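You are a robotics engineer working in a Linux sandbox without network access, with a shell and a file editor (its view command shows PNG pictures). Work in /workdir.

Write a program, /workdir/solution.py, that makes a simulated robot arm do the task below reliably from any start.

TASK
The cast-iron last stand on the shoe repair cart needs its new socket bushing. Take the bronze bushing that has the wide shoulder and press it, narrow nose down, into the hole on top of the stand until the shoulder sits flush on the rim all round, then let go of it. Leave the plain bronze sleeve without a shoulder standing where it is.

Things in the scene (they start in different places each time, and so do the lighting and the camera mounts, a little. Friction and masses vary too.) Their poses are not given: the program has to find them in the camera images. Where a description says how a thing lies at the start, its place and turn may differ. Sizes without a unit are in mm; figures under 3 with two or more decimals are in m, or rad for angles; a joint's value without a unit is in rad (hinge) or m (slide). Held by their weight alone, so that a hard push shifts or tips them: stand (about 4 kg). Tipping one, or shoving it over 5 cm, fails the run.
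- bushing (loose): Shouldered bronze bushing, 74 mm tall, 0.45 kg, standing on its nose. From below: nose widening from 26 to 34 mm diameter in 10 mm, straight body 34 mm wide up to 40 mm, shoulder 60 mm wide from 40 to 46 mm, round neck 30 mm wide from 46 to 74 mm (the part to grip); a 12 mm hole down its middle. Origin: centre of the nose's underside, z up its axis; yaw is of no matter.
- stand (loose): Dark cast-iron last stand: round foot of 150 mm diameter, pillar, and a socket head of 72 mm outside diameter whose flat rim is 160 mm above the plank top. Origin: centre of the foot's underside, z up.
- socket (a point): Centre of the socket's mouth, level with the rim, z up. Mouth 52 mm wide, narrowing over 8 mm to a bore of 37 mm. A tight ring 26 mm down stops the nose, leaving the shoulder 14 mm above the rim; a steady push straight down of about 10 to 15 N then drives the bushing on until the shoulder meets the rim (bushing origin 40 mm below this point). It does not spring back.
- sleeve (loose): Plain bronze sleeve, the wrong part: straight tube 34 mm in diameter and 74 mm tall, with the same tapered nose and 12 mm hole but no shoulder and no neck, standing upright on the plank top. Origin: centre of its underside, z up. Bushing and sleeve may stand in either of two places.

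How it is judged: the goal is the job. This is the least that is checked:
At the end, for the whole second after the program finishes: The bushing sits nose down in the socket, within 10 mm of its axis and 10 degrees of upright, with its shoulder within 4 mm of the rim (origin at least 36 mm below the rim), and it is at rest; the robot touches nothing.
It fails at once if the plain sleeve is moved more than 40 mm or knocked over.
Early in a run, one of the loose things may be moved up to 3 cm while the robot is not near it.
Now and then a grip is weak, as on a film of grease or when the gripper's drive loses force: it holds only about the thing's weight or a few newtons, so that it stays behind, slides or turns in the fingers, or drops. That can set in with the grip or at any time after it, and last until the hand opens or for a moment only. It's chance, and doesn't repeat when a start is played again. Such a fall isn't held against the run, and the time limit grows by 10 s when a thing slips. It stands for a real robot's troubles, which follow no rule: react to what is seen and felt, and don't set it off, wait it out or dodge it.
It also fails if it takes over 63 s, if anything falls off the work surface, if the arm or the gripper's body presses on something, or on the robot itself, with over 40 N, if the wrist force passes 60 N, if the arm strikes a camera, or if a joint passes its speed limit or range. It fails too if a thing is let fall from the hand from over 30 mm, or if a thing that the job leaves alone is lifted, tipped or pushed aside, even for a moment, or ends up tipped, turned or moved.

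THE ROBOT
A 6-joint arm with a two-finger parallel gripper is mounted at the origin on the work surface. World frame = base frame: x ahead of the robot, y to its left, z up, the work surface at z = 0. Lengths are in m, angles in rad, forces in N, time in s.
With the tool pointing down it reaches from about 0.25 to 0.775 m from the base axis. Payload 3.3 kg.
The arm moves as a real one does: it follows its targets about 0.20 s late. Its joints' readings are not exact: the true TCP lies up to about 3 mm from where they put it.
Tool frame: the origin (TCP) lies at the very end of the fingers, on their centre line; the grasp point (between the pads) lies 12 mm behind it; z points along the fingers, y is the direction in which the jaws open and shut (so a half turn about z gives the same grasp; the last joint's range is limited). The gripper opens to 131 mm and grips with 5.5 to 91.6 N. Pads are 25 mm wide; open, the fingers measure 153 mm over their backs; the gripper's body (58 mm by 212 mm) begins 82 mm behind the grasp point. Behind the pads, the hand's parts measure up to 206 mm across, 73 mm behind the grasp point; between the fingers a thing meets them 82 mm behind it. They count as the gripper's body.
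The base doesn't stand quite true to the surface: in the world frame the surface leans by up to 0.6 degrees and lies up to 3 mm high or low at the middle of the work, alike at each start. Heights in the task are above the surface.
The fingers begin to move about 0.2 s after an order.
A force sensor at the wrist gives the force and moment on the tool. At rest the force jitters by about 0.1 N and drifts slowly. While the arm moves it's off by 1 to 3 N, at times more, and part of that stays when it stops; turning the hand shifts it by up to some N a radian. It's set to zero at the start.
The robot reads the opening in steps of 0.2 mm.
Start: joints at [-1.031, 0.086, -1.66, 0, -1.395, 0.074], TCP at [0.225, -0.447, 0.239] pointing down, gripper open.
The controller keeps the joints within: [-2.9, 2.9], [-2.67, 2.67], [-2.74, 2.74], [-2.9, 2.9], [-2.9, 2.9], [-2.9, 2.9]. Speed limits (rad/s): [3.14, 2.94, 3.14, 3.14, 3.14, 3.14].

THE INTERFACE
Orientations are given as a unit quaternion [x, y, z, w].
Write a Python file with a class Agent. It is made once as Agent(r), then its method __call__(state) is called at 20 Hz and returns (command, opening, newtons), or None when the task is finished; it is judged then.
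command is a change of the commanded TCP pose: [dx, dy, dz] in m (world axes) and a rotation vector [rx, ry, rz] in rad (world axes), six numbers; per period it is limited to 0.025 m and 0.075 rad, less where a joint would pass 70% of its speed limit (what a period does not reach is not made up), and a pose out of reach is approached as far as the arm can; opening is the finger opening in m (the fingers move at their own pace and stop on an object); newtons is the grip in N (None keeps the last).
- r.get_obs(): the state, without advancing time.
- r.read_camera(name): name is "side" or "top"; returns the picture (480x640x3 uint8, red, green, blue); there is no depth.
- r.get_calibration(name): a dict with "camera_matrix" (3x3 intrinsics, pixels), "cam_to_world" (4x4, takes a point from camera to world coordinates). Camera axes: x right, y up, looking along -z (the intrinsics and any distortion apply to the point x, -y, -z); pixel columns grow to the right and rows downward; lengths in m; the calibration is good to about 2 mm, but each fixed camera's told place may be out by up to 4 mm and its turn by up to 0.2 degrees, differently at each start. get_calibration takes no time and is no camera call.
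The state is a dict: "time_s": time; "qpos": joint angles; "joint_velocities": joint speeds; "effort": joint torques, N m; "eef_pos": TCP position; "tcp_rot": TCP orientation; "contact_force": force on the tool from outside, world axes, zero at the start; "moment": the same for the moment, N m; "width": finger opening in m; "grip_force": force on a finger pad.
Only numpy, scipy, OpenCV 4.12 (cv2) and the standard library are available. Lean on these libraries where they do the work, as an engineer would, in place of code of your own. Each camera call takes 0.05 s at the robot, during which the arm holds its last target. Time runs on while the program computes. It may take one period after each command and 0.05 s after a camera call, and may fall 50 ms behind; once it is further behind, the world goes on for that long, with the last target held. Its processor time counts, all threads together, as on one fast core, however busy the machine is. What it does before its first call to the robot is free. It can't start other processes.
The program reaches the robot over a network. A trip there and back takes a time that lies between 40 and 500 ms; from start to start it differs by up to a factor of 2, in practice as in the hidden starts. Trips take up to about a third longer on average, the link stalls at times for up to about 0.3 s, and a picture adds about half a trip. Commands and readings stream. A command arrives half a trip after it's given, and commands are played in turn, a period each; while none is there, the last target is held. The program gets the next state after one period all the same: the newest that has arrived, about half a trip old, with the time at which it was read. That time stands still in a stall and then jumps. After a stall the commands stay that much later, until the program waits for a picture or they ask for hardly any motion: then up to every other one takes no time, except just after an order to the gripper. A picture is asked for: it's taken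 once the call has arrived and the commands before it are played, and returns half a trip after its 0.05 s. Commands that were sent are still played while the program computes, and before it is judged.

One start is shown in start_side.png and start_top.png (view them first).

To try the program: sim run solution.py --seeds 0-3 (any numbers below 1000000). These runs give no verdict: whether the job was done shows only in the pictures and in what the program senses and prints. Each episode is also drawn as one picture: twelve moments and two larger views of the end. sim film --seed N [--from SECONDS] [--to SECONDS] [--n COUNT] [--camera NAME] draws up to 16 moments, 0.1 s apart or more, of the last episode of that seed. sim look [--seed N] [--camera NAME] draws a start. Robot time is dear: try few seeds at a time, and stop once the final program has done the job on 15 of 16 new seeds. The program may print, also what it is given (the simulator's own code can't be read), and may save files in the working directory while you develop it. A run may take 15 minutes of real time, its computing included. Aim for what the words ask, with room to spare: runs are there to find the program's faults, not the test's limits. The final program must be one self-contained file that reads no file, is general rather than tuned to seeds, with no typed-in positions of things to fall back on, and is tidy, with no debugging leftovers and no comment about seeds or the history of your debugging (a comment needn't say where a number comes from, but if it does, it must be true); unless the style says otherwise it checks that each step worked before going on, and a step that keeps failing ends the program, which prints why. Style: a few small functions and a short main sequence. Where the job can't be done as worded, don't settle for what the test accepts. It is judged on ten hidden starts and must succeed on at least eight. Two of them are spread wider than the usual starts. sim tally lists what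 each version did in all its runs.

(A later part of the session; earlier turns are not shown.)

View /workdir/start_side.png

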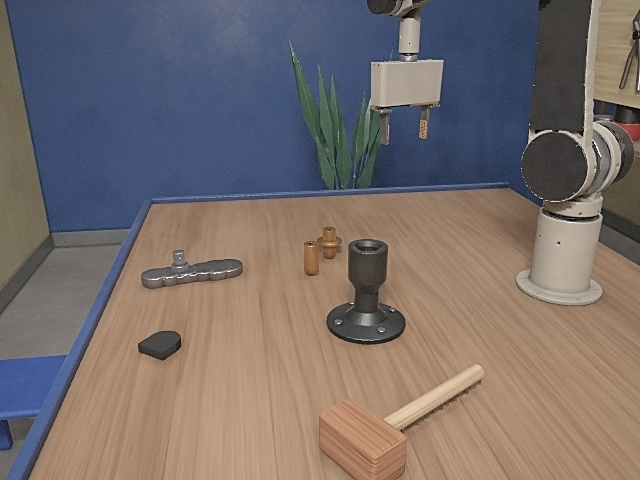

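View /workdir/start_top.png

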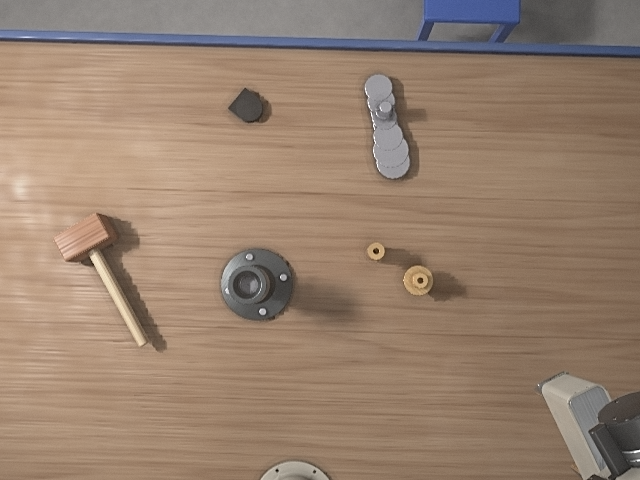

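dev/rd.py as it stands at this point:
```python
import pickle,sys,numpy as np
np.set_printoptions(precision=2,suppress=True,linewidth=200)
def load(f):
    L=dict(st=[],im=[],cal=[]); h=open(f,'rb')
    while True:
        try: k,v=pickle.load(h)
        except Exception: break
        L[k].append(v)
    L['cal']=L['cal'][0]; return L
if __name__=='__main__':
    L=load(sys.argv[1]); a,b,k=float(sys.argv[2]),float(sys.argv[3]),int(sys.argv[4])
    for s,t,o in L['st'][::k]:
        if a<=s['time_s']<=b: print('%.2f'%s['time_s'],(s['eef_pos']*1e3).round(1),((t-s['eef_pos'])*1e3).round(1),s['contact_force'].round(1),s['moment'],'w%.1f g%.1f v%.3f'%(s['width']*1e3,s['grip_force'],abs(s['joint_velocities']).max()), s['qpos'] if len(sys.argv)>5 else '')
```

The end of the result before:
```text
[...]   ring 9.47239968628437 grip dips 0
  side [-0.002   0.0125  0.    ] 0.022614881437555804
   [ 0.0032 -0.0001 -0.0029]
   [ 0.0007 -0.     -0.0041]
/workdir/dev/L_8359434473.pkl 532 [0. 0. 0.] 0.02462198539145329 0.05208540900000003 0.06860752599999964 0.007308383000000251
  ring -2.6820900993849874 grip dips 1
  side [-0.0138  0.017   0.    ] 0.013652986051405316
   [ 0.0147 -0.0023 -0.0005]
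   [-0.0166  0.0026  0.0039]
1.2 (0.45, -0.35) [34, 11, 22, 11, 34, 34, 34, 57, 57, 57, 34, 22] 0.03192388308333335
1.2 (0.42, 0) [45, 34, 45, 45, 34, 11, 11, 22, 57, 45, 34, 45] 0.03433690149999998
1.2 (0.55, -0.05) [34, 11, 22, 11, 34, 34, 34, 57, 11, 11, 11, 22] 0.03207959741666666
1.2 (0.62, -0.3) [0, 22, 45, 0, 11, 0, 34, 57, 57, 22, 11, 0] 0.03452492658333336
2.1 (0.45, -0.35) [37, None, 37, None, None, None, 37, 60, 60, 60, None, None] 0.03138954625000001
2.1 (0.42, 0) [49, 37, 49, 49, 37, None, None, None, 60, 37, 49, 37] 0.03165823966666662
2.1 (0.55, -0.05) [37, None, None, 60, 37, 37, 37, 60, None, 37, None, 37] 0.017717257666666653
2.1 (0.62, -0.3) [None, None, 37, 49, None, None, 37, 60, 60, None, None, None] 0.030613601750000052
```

```bash
cd /workdir; python3 dev/rd.py dev/L_8342271921.pkl 13.5 19 3; mv dev/L_* dev/old; cat solution.py dev/log.py > dev/run.py; sim run dev/run.py --seeds 7-10
```

```text
13.61 [479.3 210.4 233.4] [ 6.9 -1.3 -2.4] [ 0.  -0.3 -4.5] [-0.    0.01 -0.01] w29.0 g60.0 v0.005 
13.75 [479.8 210.7 233.3] [10.5 -2.4 -3.4] [-0.  -0.6 -4.5] [-0.    0.01 -0.01] w29.0 g60.0 v0.022 
13.90 [481.7 211.5 232.6] [ 9.8 -3.4 -3. ] [-0.5 -0.1 -4.8] [ 0.04  0.03 -0.  ] w29.0 g60.0 v0.058 
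14.05 [485.8 210.1 231.2] [ 5.8 -2.1 -1.7] [-0.1 -0.6 -4.6] [ 0.01 -0.03 -0.  ] w29.0 g60.0 v0.068 
14.18 [488.8 208.6 230.2] [ 2.7 -0.5 -0.6] [ 0.  -0.6 -4.3] [-0.01 -0.04 -0.01] w29.0 g60.0 v0.032 
14.36 [490.5 207.7 229.9] [ 1.   0.3 -2.8] [-0.  -0.7 -4.5] [ 0.   -0.02 -0.01] w29.0 g60.0 v0.017 
14.50 [491.1 207.8 230. ] [ 0.5  0.2 -5.3] [-0.1 -0.6 -4.6] [ 0.01 -0.   -0.  ] w29.0 g60.0 v0.006 
14.66 [491.9 208.1 230. ] [-0.3 -0.1 -7. ] [-0.4 -0.2 -4.7] [ 0.   -0.   -0.01] w29.0 g60.0 v0.027 
14.80 [493.2 208.8 229.3] [-1.6 -0.7 -7. ] [ 0.1 -0.2 -4.1] [ 0.01 -0.01 -0.  ] w29.0 g60.0 v0.035 
14.95 [492.8 208.5 226.4] [-1.3 -0.5 -6.3] [ 0.2 -0.5 -4.2] [-0.    0.01 -0.01] w29.0 g60.0 v0.046 
15.09 [491.9 208.1 223.9] [-0.4 -0.  -6.2] [ 0.2 -0.4 -4.2] [-0.    0.01 -0.01] w29.0 g60.0 v0.018 
15.22 [491.9 208.1 223. ] [-0.3 -0.1 -7. ] [ 0.3 -0.4 -4.3] [ 0.    0.   -0.01] w29.0 g60.0 v0.023 
15.41 [491.7 208.  220.2] [-0.2  0.1 -6.6] [-0.1 -0.3 -4.5] [ 0. -0. -0.] w29.0 g60.0 v0.032 
15.55 [491.6 207.9 218.2] [-0.   0.1 -6.9] [-0.2 -0.5 -4.3] [ 0.    0.   -0.01] w29.0 g60.0 v0.030 
15.69 [491.6 207.9 216.5] [-0.1  0.1 -7. ] [-0.  -0.5 -4.5] [ 0. -0. -0.] w29.0 g60.0 v0.030 
15.85 [491.8 208.1 214.9] [-0.3 -0.  -7. ] [-2.1  0.7  9.5] [ 0.13  0.7  -0.02] w29.0 g60.0 v0.006 
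16.00 [492.2 208.3 214.8] [-0.9 -0.3 -7. ] [-5.1  1.2 22. ] [ 0.16  1.53 -0.04] w29.0 g60.1 v0.017 
16.16 [492.8 208.6 214.6] [-1.5 -0.6 -6.9] [-8.1  1.6 35.1] [ 0.25  2.48 -0.07] w29.0 g60.2 v0.010 
16.31 [493.4 208.8 214.5] [-2.1 -0.8 -6.7] [-8.3  1.7 41.9] [ 0.22  2.65 -0.09] w29.0 g60.3 v0.007 
16.44 [493.4 208.9 214.5] [-2.1 -0.8 -6.7] [-8.9  1.9 44.1] [ 0.27  2.84 -0.1 ] w29.0 g60.3 v0.002 
16.59 [493.5 208.9 214.5] [-2.1 -0.8 -6.7] [-9.   2.1 44.8] [ 0.29  2.88 -0.09] w29.0 g60.3 v0.001 
16.75 [493.4 208.9 214.5] [-2.1 -0.8 -6.3] [-9.1  2.  44.7] [ 0.29  2.89 -0.09] w29.0 g60.3 v0.001 
16.90 [493.5 208.9 214.5] [-2.2 -0.8 -4.7] [-9.1  2.1 44.8] [ 0.28  2.89 -0.09] w29.0 g60.3 v0.002 
17.05 [493.5 208.9 214.5] [-2.1 -0.9 -1.9] [-9.1  2.1 44.7] [ 0.28  2.9  -0.09] w29.0 g60.3 v0.002 
17.19 [493.4 208.9 214.4] [-2.1 -0.9 -0.3] [-9.1  2.  44.8] [ 0.28  2.89 -0.09] w29.0 g60.3 v0.004 
17.35 [493.4 208.9 214.5] [-2.1 -0.9  0. ] [-9.1  2.1 44.8] [ 0.28  2.89 -0.09] w29.0 g60.3 v0.002 
17.50 [493.3 208.7 214.6] [-1.9 -0.7 -0.1] [-5.9  1.2 33.7] [ 0.13  1.91 -0.06] w29.0 g60.2 v0.009 
17.65 [493.1 208.5 214.7] [-1.8 -0.4 -0.2] [-3.6  0.9 26.6] [ 0.12  1.23 -0.05] w29.0 g60.1 v0.005 
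17.81 [493.  208.4 214.7] [-1.7 -0.4 -0.2] [-2.8  0.8 24.6] [ 0.13  1.01 -0.04] w29.0 g60.1 v0.001 
17.96 [493.  208.4 214.5] [-1.6 -0.3  0. ] [1.7 1.  0.4] [ 0.18 -0.21  0.02] w46.9 g0.4 v0.010 
18.10 [492.5 208.1 214.4] [-1.2 -0.1  0.5] [ 0.1 -0.2 -0.1] [-0.    0.01 -0.  ] w63.0 g0.0 v0.028 
18.25 [491.9 207.8 214.4] [-0.6  0.3  5.1] [ 0.1 -0.4  0. ] [ 0. -0. -0.] w64.0 g0.0 v0.006 
18.41 [491.5 207.6 214.4] [-0.2  0.4 22.1] [ 0.1 -0.2  0. ] [ 0. -0.  0.] w64.0 g0.0 v0.010 
18.55 [490.6 207.1 214.4] [ 0.7  0.9 48. ] [-0.  -0.3  0.1] [ 0.01 -0.02 -0.  ] w64.0 g0.0 v0.043 
18.70 [489.7 206.7 219.5] [ 1.6  1.3 60. ] [-0.2  0.1 -1.5] [ 0.01 -0.01 -0.01] w64.0 g0.0 v0.176 
18.85 [490.9 207.3 239.5] [ 0.4  0.7 44.6] [ 1.6 -0.3  1.2] [ 0.01 -0.01 -0.  ] w64.0 g0.0 v0.315 
19.00 [492.  207.8 264.1] [-0.7  0.2 20.4] [ 0.7 -0.5  0.4] [ 0.   -0.01 -0.  ] w64.0 g0.0 v0.272 
seed 7: stopped at 0.29 s: the program stopped with an error, or used up its computing time (0.29 s)
  peaks (forces smoothed over 0.04 s; joint_speed as a share of its limit): {'wrist_N': 0.01, 'joint_speed': 0.0}
  printed:
    Traceback (most recent call last):
      File "/workdir/dev/run.py", line 579, in __call__
        _p.dump(('st', (dict(st), s.arm.target.copy(), out)), s.h)
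                                  ^^^^^^^^^^^^^^^^^
    AttributeError: 'Pose' object has no attribute 'copy'
    /workdir/dev/L_8696052403.pkl
      find_scene [ 544.3 -392.7    0. ]  0.919 | [ 457.9 -160.2    0. ]  0.817 | [479.2 210.5   0. ]  0.964 |
seed 8: stopped at 0.31 s: the program stopped with an error, or used up its computing time (0.31 s)
  peaks (forces smoothed over 0.04 s; joint_speed as a share of its limit): {'wrist_N': 0.01, 'joint_speed': 0.0}
  printed:
    Traceback (most recent call last):
      File "/workdir/dev/run.py", line 579, in __call__
        _p.dump(('st', (dict(st), s.arm.target.copy(), out)), s.h)
                                  ^^^^^^^^^^^^^^^^^
    AttributeError: 'Pose' object has no attribute 'copy'
    /workdir/dev/L_8696079058.pkl
      find_scene [ 489.  -255.7    0. ]  0.854 | [ 433.3 -348.3    0. ]  0.536 | [423.4 145.6   0. ]  0.955 |
seed 9: stopped at 0.37 s: the program stopped with an error, or used up its computing time (0.37 s)
  peaks (forces smoothed over 0.04 s; joint_speed as a share of its limit): {'wrist_N': 0.01, 'joint_speed': 0.0}
  printed:
    Traceback (most recent call last):
      File "/workdir/dev/run.py", line 579, in __call__
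        _p.dump(('st', (dict(st), s.arm.target.copy(), out)), s.h)
                                  ^^^^^^^^^^^^^^^^^
    AttributeError: 'Pose' object has no attribute 'copy'
    /workdir/dev/L_8696054056.pkl
      find_scene [ 510.  -107.4    0. ]  0.851 | [ 446.5 -304.1    0. ]  0.677 | [660.4   8.7   0. ]  0.946 |
seed 10: stopped at 0.34 s: the program stopped with an error, or used up its computing time (0.34 s)
  peaks (forces smoothed over 0.04 s; joint_speed as a share of its limit): {'wrist_N': 0.01, 'joint_speed': 0.0}
  printed:
    Traceback (most recent call last):
      File "/workdir/dev/run.py", line 579, in __call__
        _p.dump(('st', (dict(st), s.arm.target.copy(), out)), s.h)
                                  ^^^^^^^^^^^^^^^^^
    AttributeError: 'Pose' object has no attribute 'copy'
    /workdir/dev/L_8696054563.pkl
      find_scene [ 441.5 -213.3    0. ]  0.936 | [ 519.2 -195.8    0. ]  0.769 | [538.2 -15.4   0. ]  0.942 |
4 run
```

```bash
cd /workdir; python3 dev/rd.py dev/old/L_8342271921.pkl 7 13.6 2; rm dev/L_*; sed -i 's/s.arm.target.copy()/s.arm.target.point.copy()/' dev/log.py; cat solution.py dev/log.py > dev/run.py; sim run dev/run.py --seeds 9-10
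```

```text
7.00 [ 543.9 -393.1   55.2] [-0.1  0.3 -4.2] [-0.  -0.5  0.1] [-0.01 -0.    0.  ] w64.0 g0.0 v0.027 
7.09 [ 543.9 -393.2   53.8] [-0.1  0.3 -2.8] [-0.1 -0.3 -0. ] [-0.01 -0.    0.  ] w64.0 g0.0 v0.027 
7.20 [ 543.9 -393.1   52.2] [-0.   0.2 -1.2] [-0.  -0.3  0.1] [-0.    0.01 -0.  ] w64.0 g0.0 v0.014 
7.28 [ 543.8 -393.1   51.6] [ 0.   0.2 -0.6] [ 0.1 -0.2  0.2] [-0. -0. -0.] w64.0 g0.0 v0.006 
7.39 [ 543.9 -393.1   51.5] [-0.   0.2 -0.5] [ 0.1 -0.2  0.1] [-0.01 -0.01 -0.01] w64.0 g0.0 v0.004 
7.47 [ 543.9 -393.2   51.5] [-0.1  0.3 -0.5] [ 0.1 -0.1  0.1] [ 0.   -0.01  0.  ] w64.0 g0.0 v0.002 
7.58 [ 543.9 -393.1   51.5] [-0.1  0.3 -0.5] [ 0.  -0.2  0.2] [-0.   -0.01  0.  ] w64.0 g0.0 v0.002 
7.69 [ 543.9 -393.2   51.5] [-0.1  0.3 -0.5] [ 0.  -0.1  0.1] [-0.  0. -0.] w47.9 g0.0 v0.001 
7.79 [ 544.  -393.2   51.5] [-0.2  0.3 -0.4] [-0.1 -1.2  4.5] [-0.07  0.3  -0.  ] w29.2 g59.9 v0.015 
7.89 [ 544.1 -393.2   51.5] [-0.2  0.3  0.1] [-0.7 -0.4  2.7] [-0.05  0.28 -0.  ] w29.2 g59.9 v0.002 
7.99 [ 544.2 -393.2   51.5] [-0.3  0.3  1.7] [ 0.7 -0.7  0.6] [-0.08 -0.18  0.  ] w29.2 g51.6 v0.006 
8.09 [ 544.2 -393.1   51.5] [-0.3  0.3  4.7] [ 0.6 -0.8 -0.1] [-0.12 -0.11  0.01] w29.2 g49.3 v0.002 
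8.19 [ 544.2 -393.2   51.5] [-0.3  0.3  8. ] [ 0.5 -0.7 -0. ] [-0.12 -0.12  0.  ] w29.2 g49.2 v0.002 
8.29 [ 544.2 -393.1   51.5] [-0.3  0.3 10.3] [ 0.7 -0.9 -0.1] [-0.12 -0.11  0.  ] w29.2 g49.2 v0.001 
8.39 [ 544.2 -393.1   51.5] [-0.3  0.2 11.3] [ 0.5 -0.7 -0. ] [-0.12 -0.12 -0.  ] w29.2 g49.2 v0.001 
8.48 [ 543.3 -392.6   51.5] [ 0.5 -0.3 11.5] [ 0.9 -0.6 -2.3] [-0.11 -0.19 -0.01] w29.2 g49.2 v0.075 
8.59 [ 541.3 -391.2   53. ] [ 2.5 -1.6 10. ] [-0.2  0.3 -4.7] [0.02 0.04 0.  ] w29.2 g49.2 v0.056 
8.68 [ 541.7 -391.6   56.4] [ 2.1 -1.3  6.6] [-0.1 -0.2 -4.6] [-0.    0.01 -0.  ] w29.2 g49.2 v0.044 
8.78 [ 543.3 -392.5   60.6] [ 0.6 -0.4  2.4] [-0.  -1.  -3.9] [-0.02 -0.03 -0.  ] w29.2 g49.2 v0.027 
8.88 [ 543.8 -392.8   62.4] [ 0.1 -0.1  0.6] [ 0.3 -0.5 -4.3] [-0.01 -0.02 -0.01] w29.2 g49.2 v0.012 
8.99 [ 543.8 -392.8   62.8] [ 0.1 -0.1  0.2] [ 0.1 -0.2 -4.6] [-0. -0.  0.] w29.2 g49.2 v0.006 
9.10 [ 543.8 -392.8   62.9] [ 0.1 -0.   0.5] [ 0.1 -0.3 -4.9] [0. 0. 0.] w29.2 g49.2 v0.003 
9.18 [ 543.8 -392.9   63.1] [0.  0.  2.6] [ 0.2 -0.2 -4.7] [ 0.   -0.   -0.01] w29.2 g49.2 v0.005 
9.29 [ 544.  -392.9   63.2] [-0.1  0.   9.6] [ 0.  -0.3 -4.7] [ 0. -0. -0.] w29.2 g49.2 v0.003 
9.39 [ 544.  -393.    63.4] [-0.1  0.1 24.5] [-0.1 -0.2 -4.7] [ 0. -0.  0.] w29.2 g49.2 v0.005 
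9.49 [ 543.9 -392.9   63.8] [-0.   0.  46.9] [-0.  -0.3 -4.7] [-0.    0.   -0.01] w29.2 g49.2 v0.018 
9.59 [ 543.7 -392.8   65.7] [ 0.2 -0.  72.6] [-0.2  0.3 -5.4] [ 0.   -0.01 -0.  ] w29.2 g49.2 v0.069 
9.69 [ 543.4 -392.6   71.6] [ 0.4  0.6 95.5] [ 0.  -0.  -5.9] [-0.  0.  0.] w29.2 g49.2 v0.168 
9.79 [ 543.3 -392.6   84.4] [  0.6   4.2 109.1] [-0.   0.3 -6.2] [-0. -0. -0.] w29.2 g49.2 v0.302 
9.88 [ 543.6 -392.8  102.7] [  0.4  14.  111.2] [ 1.  -0.5 -6.5] [ 0.    0.   -0.01] w29.0 g60.0 v0.403 
9.99 [ 544.  -393.   130.1] [ 0.3 32.  96. ] [ 1.2  0.1 -5.1] [-0.01 -0.01  0.  ] w29.0 g60.0 v0.489 
10.09 [ 544.4 -392.6  158.1] [ 0.1 56.3 73.3] [ 0.3 -0.8 -5. ] [-0.06  0.   -0.01] w29.0 g60.0 v0.501 
10.18 [ 544.8 -390.5  180.5] [ 0.1 82.8 52.3] [-0.  -1.3 -4.1] [-0.12  0.02 -0.  ] w29.0 g60.0 v0.445 
10.29 [ 545.3 -382.   206.6] [  0.1 104.   26.4] [-0.5 -0.9 -2.9] [-0.18  0.   -0.  ] w29.0 g60.0 v0.283 
10.39 [ 546.8 -367.6  223. ] [ -1.1 119.6  10. ] [-0.6 -3.  -2. ] [-0.18 -0.03 -0.01] w29.0 g60.0 v0.317 
10.48 [ 547.9 -347.8  231.6] [ -1.9 129.8   1.4] [ 0.4 -2.4 -3.4] [-0.12 -0.01  0.  ] w29.0 g60.0 v0.367 
10.59 [ 546.7 -318.1  235.5] [ -1.  130.   -2.5] [ 0.6 -0.8 -2.7] [-0.06 -0.02  0.  ] w29.0 g60.0 v0.456 
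10.69 [ 545.9 -288.6  236.7] [ -1.6 130.4  -3.7] [-1.9  0.3 -3.5] [-0.02  0.01 -0.01] w29.0 g60.0 v0.452 
10.80 [ 546.4 -256.4  237.2] [ -5.1 127.9  -4.2] [-1.2 -0.4 -4.7] [-0.01 -0.01 -0.  ] w29.0 g60.0 v0.463 
10.89 [ 546.6 -229.   237.3] [ -9.7 130.   -4.3] [-1.  -0.  -4.4] [-0.01 -0.02 -0.  ] w29.0 g60.0 v0.481 
10.98 [ 546.5 -201.6  237.4] [-14.8 132.1  -4.4] [ 1.6  0.3 -5. ] [ 0.   -0.02 -0.01] w29.0 g60.0 v0.493 
11.10 [ 545.2 -166.7  237.3] [-19.  126.7  -4.3] [ 0.3  0.4 -6. ] [-0.   -0.04 -0.  ] w29.0 g60.0 v0.506 
11.19 [ 542.9 -139.4  237.3] [-22.3 128.9  -4.3] [-0.8  0.6 -4.2] [ 0.   -0.03 -0.01] w29.0 g60.0 v0.513 
11.30 [ 538.6 -107.4  237.2] [-23.5 126.3  -4.2] [-0.7 -0.9 -4.7] [ 0.   -0.03 -0.  ] w29.0 g60.0 v0.527 
11.37 [535.5 -87.6 237.2] [-25.9 136.   -4.2] [-0.4  0.8 -5.6] [-0.   -0.01 -0.  ] w29.0 g60.0 v0.536 
11.37 [535.5 -87.6 237.2] [-31.5 165.5  -4.2] [-0.4  0.8 -5.6] [-0.   -0.01 -0.  ] w29.0 g60.0 v0.536 
11.37 [535.5 -87.6 237.2] [-37.  195.   -4.2] [-0.4  0.8 -5.6] [-0.   -0.01 -0.  ] w29.0 g60.0 v0.536 
11.69 [519.7  -3.9 237.5] [-26.7 140.4  -4.5] [-1.   2.2 -3.6] [0.31 0.1  0.  ] w29.0 g60.0 v0.206 
11.79 [519.    2.  236.5] [-31.1 161.7  -3.5] [-0.1 -1.2 -4.9] [-0.07 -0.02 -0.  ] w29.0 g60.0 v0.126 
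11.90 [516.9  12.1 234.5] [-33.2 174.   -1.5] [-0.1 -1.6 -4.4] [-0.32 -0.07 -0.  ] w29.0 g60.0 v0.367 
11.93 [516.   16.8 234.2] [-35.  184.1  -1.2] [ 1.3 -2.8 -4.4] [-0.26 -0.06 -0.  ] w29.0 g60.0 v0.413 
12.09 [508.   59.2 234.1] [-28.4 148.7  -1.1] [-0.1 -0.1 -4.2] [-0.04 -0.01  0.  ] w29.0 g60.0 v0.566 
12.20 [502.4  90.6 234.4] [-23.2 119.5  -1.4] [ 0.5 -0.1 -4. ] [ 0. -0.  0.] w29.0 g60.0 v0.583 
12.29 [496.9 117.1 234.4] [-17.8  93.5  -1.4] [ 0.6 -0.  -5.3] [ 0.04 -0.03 -0.  ] w29.0 g60.0 v0.570 
12.39 [490.3 144.4 234.4] [-11.1  66.1  -1.4] [-0.8  0.7 -4.5] [0.06 0.05 0.  ] w29.0 g60.0 v0.524 
12.48 [485.9 167.3 234.7] [-6.8 43.3 -1.7] [-1.2  0.6 -4.5] [ 0.14  0.03 -0.01] w29.0 g60.0 v0.439 
12.59 [482.3 188.2 234.7] [-3.2 22.4 -1.7] [-0.   0.8 -5.7] [0.18 0.03 0.  ] w29.0 g60.0 v0.295 
12.69 [480.4 200.3 234.5] [-1.2 10.3 -1.5] [-0.6  1.2 -4.3] [0.15 0.03 0.  ] w29.0 g60.0 v0.164 
12.79 [479.8 206.3 234.1] [-0.6  4.2 -1.1] [-0.3  0.3 -4.4] [ 0.09  0.01 -0.01] w29.0 g60.0 v0.077 
12.89 [479.6 208.7 233.6] [-0.4  1.9 -0.6] [-0.2  0.  -4.4] [ 0.04  0.   -0.  ] w29.0 g60.0 v0.028 
13.31 [479.6 210.3 233.5] [-0.2  0.2 -0.5] [ 0.1 -0.4 -4.5] [ 0.01  0.01 -0.  ] w29.0 g60.0 v0.004 
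13.40 [479.6 210.4 233.4] [ 0.8 -0.2 -0.8] [-0.1 -0.4 -4.4] [0. 0. 0.] w29.0 g60.0 v0.002 
13.49 [479.5 210.5 233.4] [ 3.3 -0.7 -1.4] [ 0.1 -0.4 -4.3] [ 0. -0. -0.] w29.0 g60.0 v0.011 
seed 9: ran (26.64 s, 0.34 s of it while the program computed)
  peaks (forces smoothed over 0.04 s; joint_speed as a share of its limit): {'wrist_N': 39.54, 'joint_speed': 0.35}
  printed:
    /workdir/dev/L_8700729629.pkl
      find_scene [ 510.  -107.4    0. ]  0.851 | [ 446.5 -304.1    0. ]  0.677 | [660.4   8.7   0. ]  0.946 |
      track_stand [496.8 -87.3   0. ]  0.878 | [ 446.5 -304.1    0. ]  0.677 | [660.4   8.6   0. ]  0.025 |
      feel 8.5 6 False [496.9 -87.5  52.7] [-0.3  0.1  0.1]
      track_stand [496.8 -87.3   0. ]  0.878 | [ 446.5 -304.1    0. ]  0.677 | [659.8   9.2   0. ]  0.018 |
      bushing_offset [ 2.7 -0.1 -4.7]
      feel 18.1 20 False [657.1   8.9 193. ] [-0.2 -0.2 -4.8]
      feel 22.2 24 True [658.    9.1 170.7] [-6.6  1.3 26.3]
      bushing_offset [-0.8  0.  -4.5]
    The bushing is seated.
seed 10: ran (26.0 s, 0.31 s of it while the program computed)
  peaks (forces smoothed over 0.04 s; joint_speed as a share of its limit): {'wrist_N': 35.17, 'joint_speed': 0.35}
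  printed:
    /workdir/dev/L_8700713115.pkl
      find_scene [ 441.5 -213.3    0. ]  0.936 | [ 519.2 -195.8    0. ]  0.769 | [538.2 -15.4   0. ]  0.942 |
      track_stand [ 441.9 -213.5    0. ]  0.946 | [ 519.8 -195.3    0. ]  0.797 | [537.9 -15.5   0. ]  0.025 |
      feel 8.5 6 False [ 442.  -213.7   52.7] [ 0.2 -0.2  0. ]
      track_stand [ 441.9 -213.5    0. ]  0.946 | [ 519.8 -195.3    0. ]  0.797 | [524.3  -5.4   0. ]  0.025 |
      bushing_offset [ 0.5 -0.1 -3. ]
      feel 17.8 20 False [524.3  -5.5 191.2] [ 2.  1. -4.]
      feel 21.6 24 True [525.   -5.3 170. ] [-4.7  1.3 27.8]
      bushing_offset [-0.8  0.1 -4.3]
    The bushing is seated.
seed 9 drawn, picture: /workdir/pics/film_16_9.png
seed 10 drawn, picture: /workdir/pics/film_16_10.png
2 run
```

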